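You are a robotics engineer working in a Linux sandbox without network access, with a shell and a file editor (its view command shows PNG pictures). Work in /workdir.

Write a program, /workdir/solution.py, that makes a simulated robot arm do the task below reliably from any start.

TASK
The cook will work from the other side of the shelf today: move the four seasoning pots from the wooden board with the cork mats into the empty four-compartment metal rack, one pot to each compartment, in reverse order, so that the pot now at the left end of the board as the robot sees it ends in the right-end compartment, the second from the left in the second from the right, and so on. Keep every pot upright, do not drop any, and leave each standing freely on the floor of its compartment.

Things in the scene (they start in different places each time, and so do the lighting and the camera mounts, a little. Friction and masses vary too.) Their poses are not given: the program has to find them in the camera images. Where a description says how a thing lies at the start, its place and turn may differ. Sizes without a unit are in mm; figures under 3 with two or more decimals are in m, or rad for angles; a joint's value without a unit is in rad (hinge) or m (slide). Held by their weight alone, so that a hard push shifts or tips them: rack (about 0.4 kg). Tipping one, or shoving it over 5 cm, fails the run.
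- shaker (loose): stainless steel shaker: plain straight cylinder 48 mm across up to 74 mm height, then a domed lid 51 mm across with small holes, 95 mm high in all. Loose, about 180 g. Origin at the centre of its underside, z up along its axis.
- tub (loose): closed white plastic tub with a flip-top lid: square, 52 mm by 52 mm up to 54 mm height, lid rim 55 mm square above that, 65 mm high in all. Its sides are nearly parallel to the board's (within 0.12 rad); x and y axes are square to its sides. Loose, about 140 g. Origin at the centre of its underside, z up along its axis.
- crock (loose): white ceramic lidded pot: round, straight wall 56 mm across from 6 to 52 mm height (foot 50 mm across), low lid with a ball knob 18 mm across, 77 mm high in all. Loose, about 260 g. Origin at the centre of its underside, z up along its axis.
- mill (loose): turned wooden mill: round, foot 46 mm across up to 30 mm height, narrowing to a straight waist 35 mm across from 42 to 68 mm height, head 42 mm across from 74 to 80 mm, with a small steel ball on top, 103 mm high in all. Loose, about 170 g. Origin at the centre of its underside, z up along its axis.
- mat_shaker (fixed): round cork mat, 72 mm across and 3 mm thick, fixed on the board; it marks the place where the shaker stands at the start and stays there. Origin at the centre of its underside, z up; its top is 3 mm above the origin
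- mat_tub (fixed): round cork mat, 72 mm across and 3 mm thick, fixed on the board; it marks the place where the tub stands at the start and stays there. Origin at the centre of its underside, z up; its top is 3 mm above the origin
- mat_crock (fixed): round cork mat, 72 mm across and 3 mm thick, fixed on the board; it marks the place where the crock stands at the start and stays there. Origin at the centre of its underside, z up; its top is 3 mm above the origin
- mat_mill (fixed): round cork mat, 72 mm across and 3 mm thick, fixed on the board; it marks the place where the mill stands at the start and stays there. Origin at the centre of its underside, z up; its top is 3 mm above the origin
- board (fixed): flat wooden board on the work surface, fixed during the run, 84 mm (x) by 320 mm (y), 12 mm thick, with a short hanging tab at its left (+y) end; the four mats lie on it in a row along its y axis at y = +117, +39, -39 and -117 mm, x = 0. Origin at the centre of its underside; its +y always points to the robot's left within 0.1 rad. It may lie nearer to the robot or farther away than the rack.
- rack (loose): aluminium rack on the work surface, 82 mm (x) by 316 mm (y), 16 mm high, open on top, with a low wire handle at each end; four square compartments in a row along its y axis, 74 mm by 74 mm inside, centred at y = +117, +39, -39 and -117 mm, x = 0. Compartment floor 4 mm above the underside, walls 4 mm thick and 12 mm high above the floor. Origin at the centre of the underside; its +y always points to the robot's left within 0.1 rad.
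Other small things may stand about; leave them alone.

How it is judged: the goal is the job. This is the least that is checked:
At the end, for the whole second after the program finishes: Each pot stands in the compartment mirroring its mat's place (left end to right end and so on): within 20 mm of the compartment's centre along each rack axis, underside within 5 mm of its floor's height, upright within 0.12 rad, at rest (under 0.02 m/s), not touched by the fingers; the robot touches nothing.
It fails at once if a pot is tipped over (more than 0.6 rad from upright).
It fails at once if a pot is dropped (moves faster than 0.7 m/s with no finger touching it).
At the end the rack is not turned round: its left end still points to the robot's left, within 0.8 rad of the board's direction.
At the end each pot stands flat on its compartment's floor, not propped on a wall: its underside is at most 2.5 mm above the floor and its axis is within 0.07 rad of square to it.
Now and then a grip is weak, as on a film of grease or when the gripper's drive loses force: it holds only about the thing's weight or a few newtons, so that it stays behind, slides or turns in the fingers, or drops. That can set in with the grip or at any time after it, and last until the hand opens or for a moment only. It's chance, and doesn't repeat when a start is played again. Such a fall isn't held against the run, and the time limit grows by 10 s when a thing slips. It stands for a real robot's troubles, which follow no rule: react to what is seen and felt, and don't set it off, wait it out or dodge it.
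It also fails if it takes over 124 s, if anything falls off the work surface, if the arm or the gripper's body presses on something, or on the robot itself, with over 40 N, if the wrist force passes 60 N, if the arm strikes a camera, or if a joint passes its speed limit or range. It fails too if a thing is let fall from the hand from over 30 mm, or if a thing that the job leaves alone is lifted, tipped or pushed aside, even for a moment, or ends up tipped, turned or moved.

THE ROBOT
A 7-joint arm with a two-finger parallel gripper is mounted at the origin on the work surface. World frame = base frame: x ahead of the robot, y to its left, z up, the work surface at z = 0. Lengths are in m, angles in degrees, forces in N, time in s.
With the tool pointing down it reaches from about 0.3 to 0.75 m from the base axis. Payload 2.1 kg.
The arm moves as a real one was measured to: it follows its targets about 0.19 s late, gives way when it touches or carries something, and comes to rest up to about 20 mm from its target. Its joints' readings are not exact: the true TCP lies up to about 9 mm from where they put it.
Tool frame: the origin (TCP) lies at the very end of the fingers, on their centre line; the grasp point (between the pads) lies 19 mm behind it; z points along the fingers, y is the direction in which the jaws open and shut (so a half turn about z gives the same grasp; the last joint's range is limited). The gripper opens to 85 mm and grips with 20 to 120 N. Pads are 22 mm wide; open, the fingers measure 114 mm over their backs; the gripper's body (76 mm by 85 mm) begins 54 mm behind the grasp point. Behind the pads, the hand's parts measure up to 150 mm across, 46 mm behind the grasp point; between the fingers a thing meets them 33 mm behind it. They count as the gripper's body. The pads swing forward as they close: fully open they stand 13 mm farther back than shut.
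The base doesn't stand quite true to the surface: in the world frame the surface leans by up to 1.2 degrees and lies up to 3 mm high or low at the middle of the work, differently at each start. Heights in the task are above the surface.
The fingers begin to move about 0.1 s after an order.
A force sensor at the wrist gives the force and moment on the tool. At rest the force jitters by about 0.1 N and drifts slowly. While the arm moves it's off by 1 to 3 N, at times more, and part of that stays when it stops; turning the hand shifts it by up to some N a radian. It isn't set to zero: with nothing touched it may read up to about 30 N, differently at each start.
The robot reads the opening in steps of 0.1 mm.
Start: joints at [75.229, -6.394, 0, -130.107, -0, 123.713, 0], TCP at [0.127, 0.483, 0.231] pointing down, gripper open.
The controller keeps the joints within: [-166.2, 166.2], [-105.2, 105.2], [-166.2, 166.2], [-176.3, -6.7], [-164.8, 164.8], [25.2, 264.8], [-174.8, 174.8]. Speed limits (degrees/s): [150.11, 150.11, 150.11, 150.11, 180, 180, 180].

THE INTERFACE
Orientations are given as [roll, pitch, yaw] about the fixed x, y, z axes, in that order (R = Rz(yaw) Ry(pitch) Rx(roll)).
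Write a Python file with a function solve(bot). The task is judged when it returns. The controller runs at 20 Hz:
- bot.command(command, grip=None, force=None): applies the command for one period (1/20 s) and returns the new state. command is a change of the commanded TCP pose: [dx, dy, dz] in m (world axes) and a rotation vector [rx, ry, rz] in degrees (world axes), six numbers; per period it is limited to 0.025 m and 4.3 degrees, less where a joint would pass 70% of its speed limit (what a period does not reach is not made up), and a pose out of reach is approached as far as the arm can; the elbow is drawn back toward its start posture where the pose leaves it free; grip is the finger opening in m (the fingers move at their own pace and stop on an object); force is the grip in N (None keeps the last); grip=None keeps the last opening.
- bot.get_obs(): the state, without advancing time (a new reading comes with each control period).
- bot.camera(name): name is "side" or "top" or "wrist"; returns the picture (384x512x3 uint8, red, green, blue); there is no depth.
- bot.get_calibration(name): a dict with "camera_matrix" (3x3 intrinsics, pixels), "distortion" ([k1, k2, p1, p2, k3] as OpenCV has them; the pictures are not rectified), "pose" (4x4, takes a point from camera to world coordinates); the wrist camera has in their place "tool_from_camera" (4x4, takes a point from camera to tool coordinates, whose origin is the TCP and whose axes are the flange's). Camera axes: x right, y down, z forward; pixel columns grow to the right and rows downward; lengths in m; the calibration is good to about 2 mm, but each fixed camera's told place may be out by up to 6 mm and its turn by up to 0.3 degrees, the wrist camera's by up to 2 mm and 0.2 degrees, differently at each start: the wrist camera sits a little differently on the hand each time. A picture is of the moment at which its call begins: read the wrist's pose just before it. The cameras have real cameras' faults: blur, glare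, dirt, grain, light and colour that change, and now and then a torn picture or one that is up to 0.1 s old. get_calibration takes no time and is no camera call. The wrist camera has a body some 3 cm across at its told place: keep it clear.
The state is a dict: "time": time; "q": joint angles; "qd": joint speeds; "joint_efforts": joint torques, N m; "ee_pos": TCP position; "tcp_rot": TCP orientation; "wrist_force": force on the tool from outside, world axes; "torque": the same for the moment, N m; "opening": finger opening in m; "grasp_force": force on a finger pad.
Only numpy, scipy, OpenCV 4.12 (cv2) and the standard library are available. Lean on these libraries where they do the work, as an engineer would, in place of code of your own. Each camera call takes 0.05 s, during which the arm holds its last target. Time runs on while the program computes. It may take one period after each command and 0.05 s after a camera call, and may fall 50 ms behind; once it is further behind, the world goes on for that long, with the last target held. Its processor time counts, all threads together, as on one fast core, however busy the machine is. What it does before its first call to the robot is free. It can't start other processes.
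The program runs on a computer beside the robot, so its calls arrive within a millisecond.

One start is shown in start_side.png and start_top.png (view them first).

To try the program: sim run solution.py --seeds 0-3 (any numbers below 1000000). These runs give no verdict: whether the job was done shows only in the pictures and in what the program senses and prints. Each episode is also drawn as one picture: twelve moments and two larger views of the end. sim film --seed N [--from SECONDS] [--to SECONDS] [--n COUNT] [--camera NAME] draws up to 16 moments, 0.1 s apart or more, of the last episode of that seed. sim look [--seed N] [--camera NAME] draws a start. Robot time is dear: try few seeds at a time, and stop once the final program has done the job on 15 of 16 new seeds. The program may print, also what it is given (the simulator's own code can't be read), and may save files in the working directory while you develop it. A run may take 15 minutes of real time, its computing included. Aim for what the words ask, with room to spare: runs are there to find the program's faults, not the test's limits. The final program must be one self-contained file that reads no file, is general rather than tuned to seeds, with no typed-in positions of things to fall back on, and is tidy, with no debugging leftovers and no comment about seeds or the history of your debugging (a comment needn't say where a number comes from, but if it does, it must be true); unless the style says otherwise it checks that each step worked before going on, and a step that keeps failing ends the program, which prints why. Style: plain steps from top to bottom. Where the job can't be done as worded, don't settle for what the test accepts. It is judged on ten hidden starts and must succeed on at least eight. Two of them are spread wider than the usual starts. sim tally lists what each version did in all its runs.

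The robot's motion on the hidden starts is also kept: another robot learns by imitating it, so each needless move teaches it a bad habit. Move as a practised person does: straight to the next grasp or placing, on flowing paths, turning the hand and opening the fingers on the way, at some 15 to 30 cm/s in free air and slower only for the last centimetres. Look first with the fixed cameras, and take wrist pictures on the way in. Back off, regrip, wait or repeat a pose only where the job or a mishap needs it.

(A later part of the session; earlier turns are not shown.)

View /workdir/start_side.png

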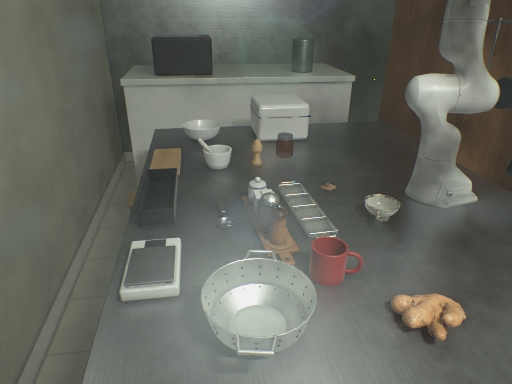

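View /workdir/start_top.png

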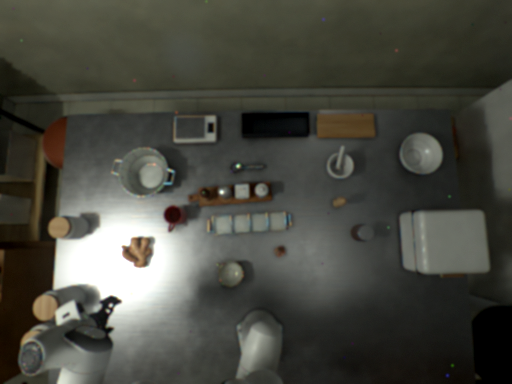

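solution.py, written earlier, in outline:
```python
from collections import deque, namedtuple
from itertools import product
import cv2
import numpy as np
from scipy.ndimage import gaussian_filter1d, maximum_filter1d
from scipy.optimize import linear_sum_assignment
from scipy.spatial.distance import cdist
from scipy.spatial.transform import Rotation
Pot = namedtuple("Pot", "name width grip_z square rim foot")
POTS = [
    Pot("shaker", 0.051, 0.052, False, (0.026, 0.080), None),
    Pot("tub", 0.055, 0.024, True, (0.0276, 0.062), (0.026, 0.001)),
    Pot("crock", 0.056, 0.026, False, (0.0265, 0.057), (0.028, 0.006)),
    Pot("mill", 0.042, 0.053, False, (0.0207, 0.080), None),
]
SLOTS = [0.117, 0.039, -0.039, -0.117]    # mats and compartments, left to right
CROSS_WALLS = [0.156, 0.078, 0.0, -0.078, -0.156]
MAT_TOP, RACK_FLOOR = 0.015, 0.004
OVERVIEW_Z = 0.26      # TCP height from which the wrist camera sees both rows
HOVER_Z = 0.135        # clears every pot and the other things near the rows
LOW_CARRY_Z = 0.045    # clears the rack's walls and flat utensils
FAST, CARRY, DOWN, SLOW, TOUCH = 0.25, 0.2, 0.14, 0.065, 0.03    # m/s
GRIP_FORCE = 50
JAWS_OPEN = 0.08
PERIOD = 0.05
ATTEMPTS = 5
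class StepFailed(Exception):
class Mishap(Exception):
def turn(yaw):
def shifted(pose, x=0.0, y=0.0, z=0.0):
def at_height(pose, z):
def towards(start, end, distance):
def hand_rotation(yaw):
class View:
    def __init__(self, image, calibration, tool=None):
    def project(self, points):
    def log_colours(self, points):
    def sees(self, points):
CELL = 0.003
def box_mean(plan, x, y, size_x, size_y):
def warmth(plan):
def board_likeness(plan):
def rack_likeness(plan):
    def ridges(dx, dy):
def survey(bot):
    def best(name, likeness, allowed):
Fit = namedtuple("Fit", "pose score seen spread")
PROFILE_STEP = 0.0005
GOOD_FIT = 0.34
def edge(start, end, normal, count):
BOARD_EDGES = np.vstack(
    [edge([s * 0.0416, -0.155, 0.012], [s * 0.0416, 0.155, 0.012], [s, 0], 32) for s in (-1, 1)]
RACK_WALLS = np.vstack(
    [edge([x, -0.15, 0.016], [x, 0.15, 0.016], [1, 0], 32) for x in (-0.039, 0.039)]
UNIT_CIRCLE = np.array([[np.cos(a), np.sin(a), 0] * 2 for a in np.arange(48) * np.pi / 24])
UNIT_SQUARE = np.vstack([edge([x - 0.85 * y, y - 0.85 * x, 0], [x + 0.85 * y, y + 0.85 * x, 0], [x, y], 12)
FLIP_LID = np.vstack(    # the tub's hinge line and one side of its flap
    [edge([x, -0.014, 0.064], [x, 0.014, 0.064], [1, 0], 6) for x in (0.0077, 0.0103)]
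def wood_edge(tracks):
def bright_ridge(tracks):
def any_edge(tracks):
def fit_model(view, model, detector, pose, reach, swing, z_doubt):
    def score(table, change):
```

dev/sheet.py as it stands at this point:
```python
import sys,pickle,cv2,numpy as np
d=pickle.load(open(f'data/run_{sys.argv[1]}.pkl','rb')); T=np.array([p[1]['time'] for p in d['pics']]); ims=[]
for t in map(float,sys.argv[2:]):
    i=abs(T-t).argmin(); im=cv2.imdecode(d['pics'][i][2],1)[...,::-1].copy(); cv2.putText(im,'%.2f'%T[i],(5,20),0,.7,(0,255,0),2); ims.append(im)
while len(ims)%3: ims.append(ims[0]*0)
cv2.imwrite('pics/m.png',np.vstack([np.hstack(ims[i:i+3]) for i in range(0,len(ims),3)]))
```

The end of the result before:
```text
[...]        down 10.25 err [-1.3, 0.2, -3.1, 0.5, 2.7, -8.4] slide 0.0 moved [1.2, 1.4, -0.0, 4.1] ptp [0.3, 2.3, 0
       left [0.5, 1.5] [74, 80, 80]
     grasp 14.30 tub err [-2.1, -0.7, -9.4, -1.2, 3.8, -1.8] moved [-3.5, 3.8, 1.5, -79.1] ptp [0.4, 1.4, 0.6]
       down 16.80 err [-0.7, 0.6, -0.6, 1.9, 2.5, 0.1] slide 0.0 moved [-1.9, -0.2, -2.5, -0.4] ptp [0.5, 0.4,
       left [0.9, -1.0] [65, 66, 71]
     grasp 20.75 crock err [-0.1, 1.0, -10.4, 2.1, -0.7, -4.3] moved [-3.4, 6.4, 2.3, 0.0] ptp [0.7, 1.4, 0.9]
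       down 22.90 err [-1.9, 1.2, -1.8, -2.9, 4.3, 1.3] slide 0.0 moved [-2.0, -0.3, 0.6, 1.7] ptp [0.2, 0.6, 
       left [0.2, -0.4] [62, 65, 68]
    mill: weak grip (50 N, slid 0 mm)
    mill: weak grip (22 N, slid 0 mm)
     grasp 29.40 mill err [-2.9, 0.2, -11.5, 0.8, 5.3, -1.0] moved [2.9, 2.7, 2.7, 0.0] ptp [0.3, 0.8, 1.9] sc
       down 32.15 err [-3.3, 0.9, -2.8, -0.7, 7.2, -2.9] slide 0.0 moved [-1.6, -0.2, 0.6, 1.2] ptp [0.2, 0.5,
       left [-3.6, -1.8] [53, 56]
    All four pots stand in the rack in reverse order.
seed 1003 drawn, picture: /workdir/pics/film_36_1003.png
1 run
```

```bash
cd /workdir; sim run solution.py --seeds 2000-2007 | grep -v "printed:"
```

```text
seed 2000: ran (32.76 s, 0.21 s of it while the program computed)
  peaks (forces smoothed over 0.04 s; joint_speed as a share of its limit): {'wrist_N': 5.92, 'joint_speed': 0.33}
    mill: weak grip (24 N, slid 0 mm)
    All four pots stand in the rack in reverse order.
seed 2001: ran (31.94 s, 0.14 s of it while the program computed)
  peaks (forces smoothed over 0.04 s; joint_speed as a share of its limit): {'wrist_N': 10.23, 'joint_speed': 0.38}
    All four pots stand in the rack in reverse order.
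seed 2002: ran (32.02 s, 0.27 s of it while the program computed)
  peaks (forces smoothed over 0.04 s; joint_speed as a share of its limit): {'wrist_N': 6.17, 'joint_speed': 0.36}
    All four pots stand in the rack in reverse order.
seed 2003: ran (32.58 s, 0.23 s of it while the program computed)
  peaks (forces smoothed over 0.04 s; joint_speed as a share of its limit): {'wrist_N': 6.52, 'joint_speed': 0.34}
    All four pots stand in the rack in reverse order.
seed 2004: ran (34.62 s, 0.12 s of it while the program computed)
  peaks (forces smoothed over 0.04 s; joint_speed as a share of its limit): {'wrist_N': 15.63, 'joint_speed': 0.37}
    tub: weak grip (22 N, slid 0 mm)
    mill: weak grip (21 N, slid 0 mm)
    All four pots stand in the rack in reverse order.
seed 2005: ran (32.77 s, 0.17 s of it while the program computed)
  peaks (forces smoothed over 0.04 s; joint_speed as a share of its limit): {'wrist_N': 8.21, 'joint_speed': 0.38}
    mill: weak grip (16 N, slid 0 mm)
    All four pots stand in the rack in reverse order.
seed 2006: ran (30.96 s, 0.11 s of it while the program computed)
  peaks (forces smoothed over 0.04 s; joint_speed as a share of its limit): {'wrist_N': 9.7, 'joint_speed': 0.33}
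    All four pots stand in the rack in reverse order.
seed 2007: ran (38.55 s, 0.15 s of it while the program computed)
  peaks (forces smoothed over 0.04 s; joint_speed as a share of its limit): {'wrist_N': 7.29, 'joint_speed': 0.39}
    shaker: weak grip (27 N, slid 0 mm)
    shaker: weak grip (24 N, slid 0 mm)
    shaker: weak grip (16 N, slid 0 mm)
    shaker: the grip stays weak
    All four pots stand in the rack in reverse order.
seed 2000 drawn, picture: /workdir/pics/film_44_2000.png
seed 2001 drawn, picture: /workdir/pics/film_44_2001.png
seed 2002 drawn, picture: /workdir/pics/film_44_2002.png
seed 2003 drawn, picture: /workdir/pics/film_44_2003.png
seed 2004 drawn, picture: /workdir/pics/film_44_2004.png
seed 2005 drawn, picture: /workdir/pics/film_44_2005.png
seed 2006 drawn, picture: /workdir/pics/film_44_2006.png
seed 2007 drawn, picture: /workdir/pics/film_44_2007.png
8 run
```

```bash
cd /workdir; python3 - <<'E'
import pickle,numpy as np
np.set_printoptions(precision=1,suppress=True,linewidth=200)
d=pickle.load(open('data/run_29542.pkl','rb'))
for g,o in sorted([(l[1],l[2]) for l in d['log']],key=lambda x:x[1]['time']):
    if 25.8<o['time']<29.5: print('%.2f'%o['time'],g,'%.1f %.1f'%(o['opening']*1000,o['grasp_force']),o['ee_pos']*1000,o['wrist_force'])
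E
```

```text
25.85 0.0 74.4 0.0 [440.8 155.2  65.4] [0.6 9.2 7.8]
25.90 0.0 67.4 0.0 [440.7 155.3  65.5] [0.8 9.2 8. ]
25.95 0.0 60.2 0.0 [440.8 155.5  65.7] [0.8 9.1 8. ]
26.00 0.0 52.9 0.0 [441.  155.7  66.2] [0.7 9.2 8.4]
26.05 0.0 45.2 0.6 [441.3 155.8  66.8] [-0.8  9.1  9.2]
26.10 0.0 39.9 50.5 [441.6 156.   67.4] [0.7 9.5 7.2]
26.15 0.0 39.8 50.4 [441.7 156.1  67.8] [0.6 9.3 6.9]
26.20 0.0 39.8 50.4 [441.6 156.1  67.8] [0.6 9.4 6.5]
26.30 0.0 39.8 50.5 [441.1 155.7  67.4] [0.5 9.2 7.4]
26.35 0.0 39.8 50.5 [441.2 155.6  67.4] [0.5 9.3 7.6]
26.40 0.0 39.8 50.4 [441.2 155.5  67.5] [0.2 9.2 6.7]
26.45 0.0 39.8 50.4 [441.4 155.5  67.7] [0.5 9.3 6.1]
26.50 0.0 39.8 50.4 [441.6 155.6  68.2] [0.7 9.1 5.8]
26.55 0.0 39.8 50.4 [441.5 155.4  69.2] [0.9 9.2 5.9]
26.65 0.0 39.8 50.4 [441.  154.8  72.8] [0.4 9.3 6.3]
26.70 0.0 39.8 50.4 [441.1 154.6  75.2] [-0.1  8.7  6.9]
26.75 0.0 39.8 50.4 [441.7 154.8  76.3] [0.8 9.2 8.1]
26.85 0.0 39.8 50.4 [440.3 154.4  73.9] [0.7 9.1 7.1]
26.90 0.0 39.8 50.4 [439.3 154.2  71.6] [0.6 8.5 6.8]
26.95 0.0 39.8 50.4 [438.5 154.1  69.2] [0.1 9.2 6.5]
27.05 0.0 39.8 50.8 [438.5 154.3  67.3] [-0.9  8.9 13.3]
27.10 0.08 39.8 50.8 [438.4 154.3  67.3] [-1.   8.5 13.2]
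27.15 0.08 39.8 50.8 [438.4 154.4  67.3] [-1.2  8.6 13.3]
27.20 0.08 45.7 0.3 [438.4 154.3  67.2] [0.5 9.1 7.6]
27.25 0.08 53.0 0.0 [438.4 154.2  67.1] [0.4 9.3 8. ]
27.30 0.08 60.3 0.0 [438.4 154.1  67.1] [0.3 9.3 7.9]
27.35 0.0 67.5 0.0 [438.4 154.   67.1] [0.6 9.3 7.8]
27.40 0.0 74.5 0.0 [438.4 154.   67.1] [0.3 9.1 7.9]
27.45 0.0 71.3 0.0 [438.4 154.   67.1] [0.4 9.1 8. ]
27.50 0.0 64.4 0.0 [438.4 153.9  67.1] [0.5 9.1 8. ]
27.55 0.0 57.1 0.0 [438.5 154.   67.1] [0.3 9.1 8. ]
27.60 0.0 49.6 0.0 [438.5 154.1  67.1] [0.3 9.  8.1]
27.65 0.0 42.0 2.0 [438.5 154.1  67.1] [0.7 9.  8.6]
27.70 0.0 39.9 50.1 [438.8 154.4  67.4] [-0.2  8.9  9.7]
27.75 0.0 39.8 50.0 [438.7 154.4  67.5] [-0.2  8.7  9.9]
27.80 0.0 39.8 50.0 [438.8 154.5  67.5] [-0.4  8.8  9.9]
27.90 0.0 40.0 39.9 [438.8 154.4  67.4] [-0.   8.8  8.8]
27.95 0.0 40.7 21.6 [438.8 154.3  67.4] [0.4 9.1 7. ]
28.05 0.0 40.9 19.5 [438.8 154.2  67.4] [0.3 9.1 6.8]
28.10 0.08 40.9 19.4 [438.9 154.1  67.4] [0.4 9.2 6.9]
28.15 0.08 40.9 19.4 [438.8 154.1  67.4] [0.4 9.2 7. ]
28.20 0.08 46.7 0.1 [438.9 154.1  67.4] [0.3 9.  8. ]
28.25 0.08 54.1 0.0 [439.  154.1  67.5] [0.5 9.2 8.3]
28.30 0.08 61.4 0.0 [439.3 154.2  67.5] [0.7 9.2 8.1]
28.35 0.0 68.6 0.0 [439.5 154.3  67.6] [0.5 9.3 8. ]
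28.40 0.0 75.4 0.0 [439.5 154.3  67.6] [0.5 9.2 8.1]
28.45 0.0 72.5 0.0 [439.5 154.3  67.6] [0.5 9.3 7.8]
28.50 0.0 65.5 0.0 [439.5 154.3  67.6] [0.6 9.4 7.9]
28.55 0.0 58.2 0.0 [439.5 154.3  67.6] [0.4 9.4 8. ]
28.60 0.0 50.8 0.0 [439.5 154.3  67.6] [0.7 9.3 7.9]
28.65 0.0 43.2 0.4 [439.5 154.4  67.6] [0.3 9.5 8.9]
28.70 0.0 39.9 50.1 [439.8 154.6  67.9] [ 0.1  9.3 10.3]
28.75 0.0 39.8 49.9 [439.8 154.7  68. ] [-0.3  8.9 10.2]
28.80 0.0 39.8 49.9 [439.8 154.7  67.9] [-0.1  8.9 10.2]
28.90 0.0 39.8 50.0 [439.8 154.6  67.9] [-0.6  9.  10.4]
28.95 0.0 39.8 50.0 [439.8 154.6  68. ] [-0.5  8.9 10.6]
29.00 0.0 39.8 50.0 [439.8 154.6  68. ] [-0.3  9.  10.4]
29.05 0.0 39.8 50.2 [439.9 154.6  68.1] [0.1 9.2 8.2]
29.10 0.0 39.8 50.4 [440.  154.6  68.2] [0.6 9.1 6.5]
29.15 0.0 39.8 50.4 [440.2 154.6  68.6] [0.3 8.9 6. ]
29.20 0.0 39.8 50.4 [440.7 154.6  69.4] [0.3 9.1 6.1]
29.25 0.0 39.8 50.4 [441.3 154.7  70.8] [-0.1  9.   6.2]
29.30 0.0 39.8 50.4 [441.8 154.7  72.8] [0.4 8.9 6.2]
29.35 0.0 39.8 50.4 [442.2 154.7  75.5] [0.5 8.5 5.9]
29.40 0.0 39.8 50.4 [442.7 154.7  78.6] [-0.1  8.9  6.3]
```

```bash
cd /workdir; sim run solution.py --seeds 2008-2015 | grep -v "printed:\|drawn"; sim tally | tail -1; python3 -c "
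import cv2,numpy as np,glob
T=[]
for s in range(2000,2016):
    f=cv2.imread(sorted(glob.glob(f'pics/film_*_{s}.png'))[-1]);z=lambda a:cv2.resize(a,(250,250),interpolation=cv2.INTER_CUBIC)
    t=np.hstack([z(f[60:160,105:205]),z(f[510:610,1005:1105]),z(f[675:1125,130:580])]);cv2.putText(t,str(s),(3,18),0,.6,(0,255,0),2);T.append(t)
cv2.imwrite('pics/m.png',np.vstack([np.hstack(T[i:i+2]) for i in range(0,16,2)]))"
```

View /workdir/pics/m.png

```text
seed 2008: ran (33.18 s, 0.13 s of it while the program computed)
  peaks (forces smoothed over 0.04 s; joint_speed as a share of its limit): {'wrist_N': 12.18, 'joint_speed': 0.38}
    All four pots stand in the rack in reverse order.
seed 2009: ran (30.18 s, 0.13 s of it while the program computed)
  peaks (forces smoothed over 0.04 s; joint_speed as a share of its limit): {'wrist_N': 7.66, 'joint_speed': 0.32}
    All four pots stand in the rack in reverse order.
seed 2010: ran (29.36 s, 0.56 s of it while the program computed)
  peaks (forces smoothed over 0.04 s; joint_speed as a share of its limit): {'wrist_N': 8.43, 'joint_speed': 0.36}
    crock: it is not seen where it should stand
    Stopped: the crock is not seen standing anywhere near the hand.
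seed 2011: ran (33.47 s, 0.22 s of it while the program computed)
  peaks (forces smoothed over 0.04 s; joint_speed as a share of its limit): {'wrist_N': 10.39, 'joint_speed': 0.34}
    crock: weak grip (20 N, slid 2 mm)
    crock: weak grip (22 N, slid 0 mm)
    All four pots stand in the rack in reverse order.
seed 2012: ran (30.92 s, 0.12 s of it while the program computed)
  peaks (forces smoothed over 0.04 s; joint_speed as a share of its limit): {'wrist_N': 8.15, 'joint_speed': 0.36}
    All four pots stand in the rack in reverse order.
seed 2013: ran (30.81 s, 0.16 s of it while the program computed)
  peaks (forces smoothed over 0.04 s; joint_speed as a share of its limit): {'wrist_N': 7.16, 'joint_speed': 0.29}
    All four pots stand in the rack in reverse order.
seed 2014: ran (33.58 s, 0.13 s of it while the program computed)
  peaks (forces smoothed over 0.04 s; joint_speed as a share of its limit): {'wrist_N': 7.2, 'joint_speed': 0.35}
    tub: weak grip (18 N, slid 0 mm)
    All four pots stand in the rack in reverse order.
seed 2015: ran (32.21 s, 0.11 s of it while the program computed)
  peaks (forces smoothed over 0.04 s; joint_speed as a share of its limit): {'wrist_N': 8.14, 'joint_speed': 0.36}
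    tub: weak grip (26 N, slid 0 mm)
    All four pots stand in the rack in reverse order.
8 run
version 17, solution.py as it stands: 16 runs, on seeds 2000-2015; peak wrist force 16 N, highest fall 1 mm, largest shift of a thing to be left alone 0 mm
```

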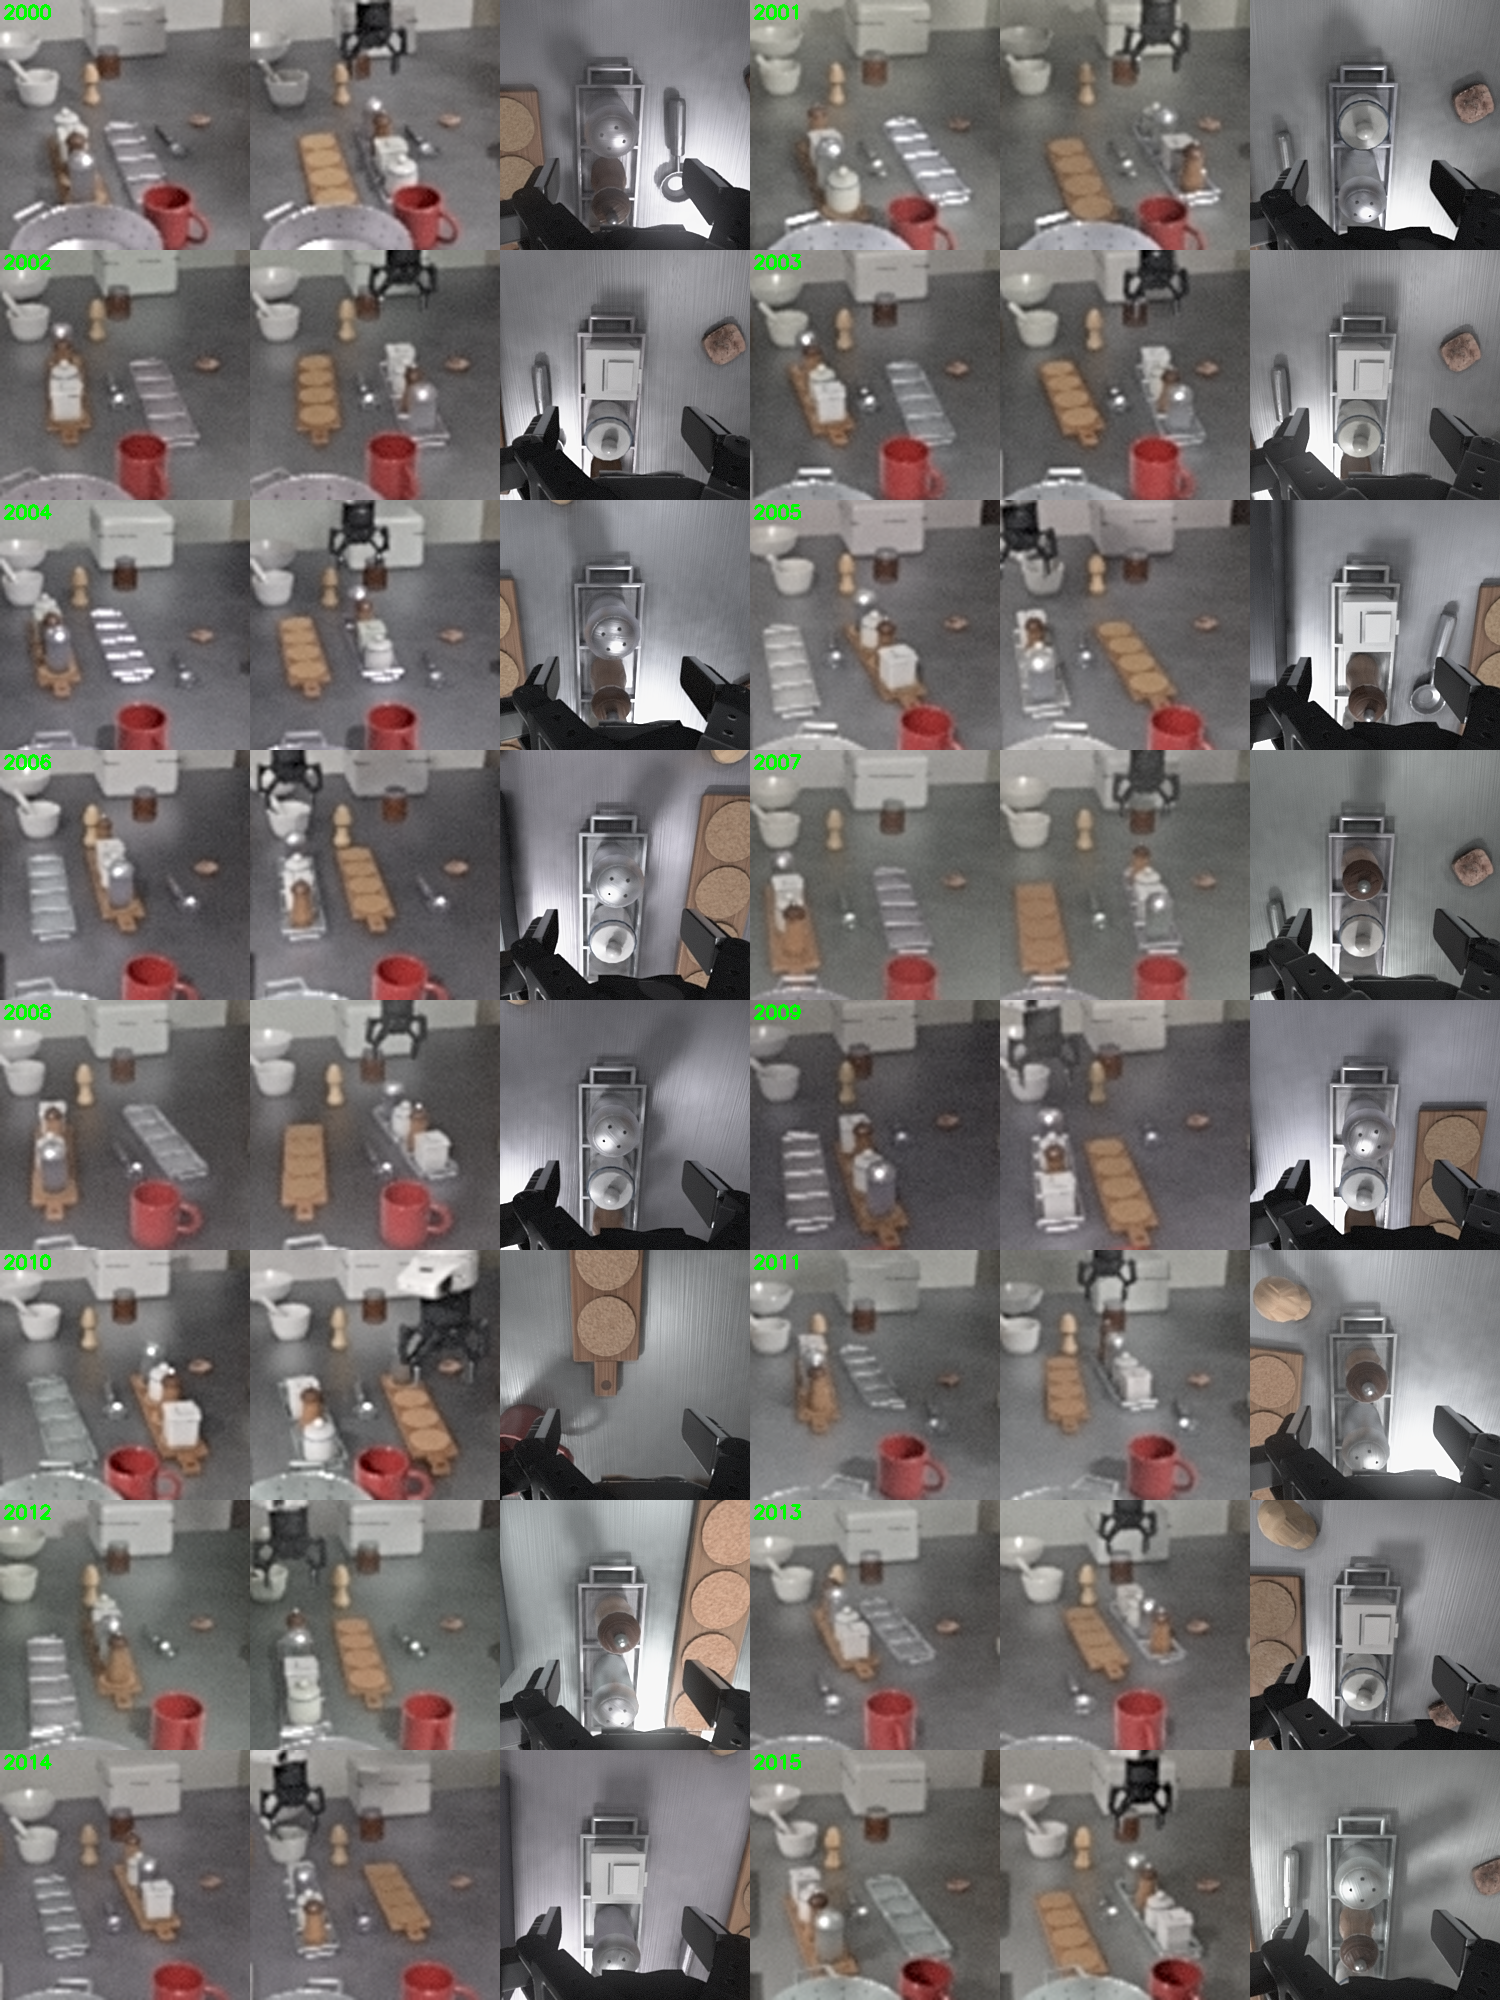

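```bash
cd /workdir; f=$(sim look --seed 2010 --camera top | awk '{print $2}'); g=$(sim film --seed 2010 --from 2.2 --to 5 --n 8 --camera wrist | awk '{print $2}'); python3 - $f $g <<'E'
import sys,pickle
from solution import *
d=pickle.load(open('data/probe_444.pkl','rb'));im=cv2.imread(sys.argv[1])
class B:
    def camera(s,n): return im[...,::-1]
    def get_calibration(s,n): return d['cal'][n]
b,r,c=survey(B());print(b,r);v=View(im,d['cal']['top']);o=cv2.resize(im,None,fx=4,fy=4,interpolation=2)
for u in (v.project(np.array([shifted(p,y=y,z=.013)[:3] for p in(b,r) for y in SLOTS]))+.5)*4: cv2.circle(o,tuple(np.round(u).astype(int)),4,(0,255,0),-1)
cv2.imwrite('pics/m.png',np.vstack([o[560:1100,400:1600],cv2.imread(sys.argv[2])]))
E
```

View /workdir/pics/m.png

```text
[0.465 0.067 0.    0.   ] [0.66599153 0.05425222 0.         0.06      ]
```

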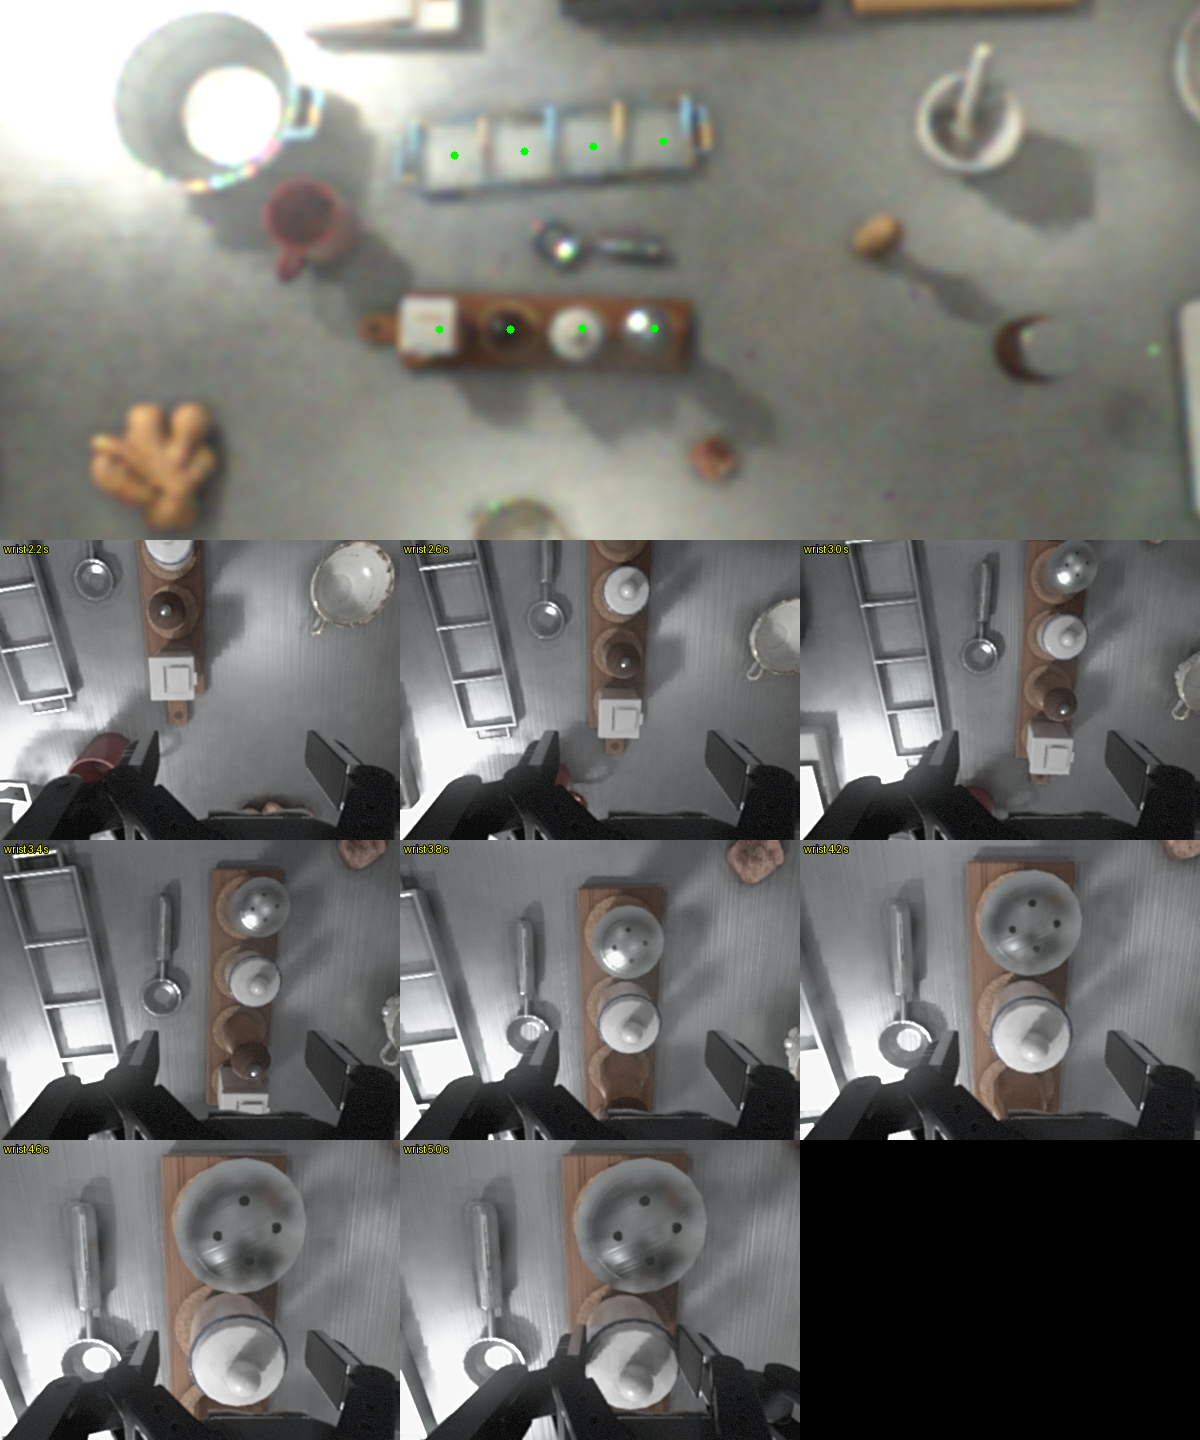

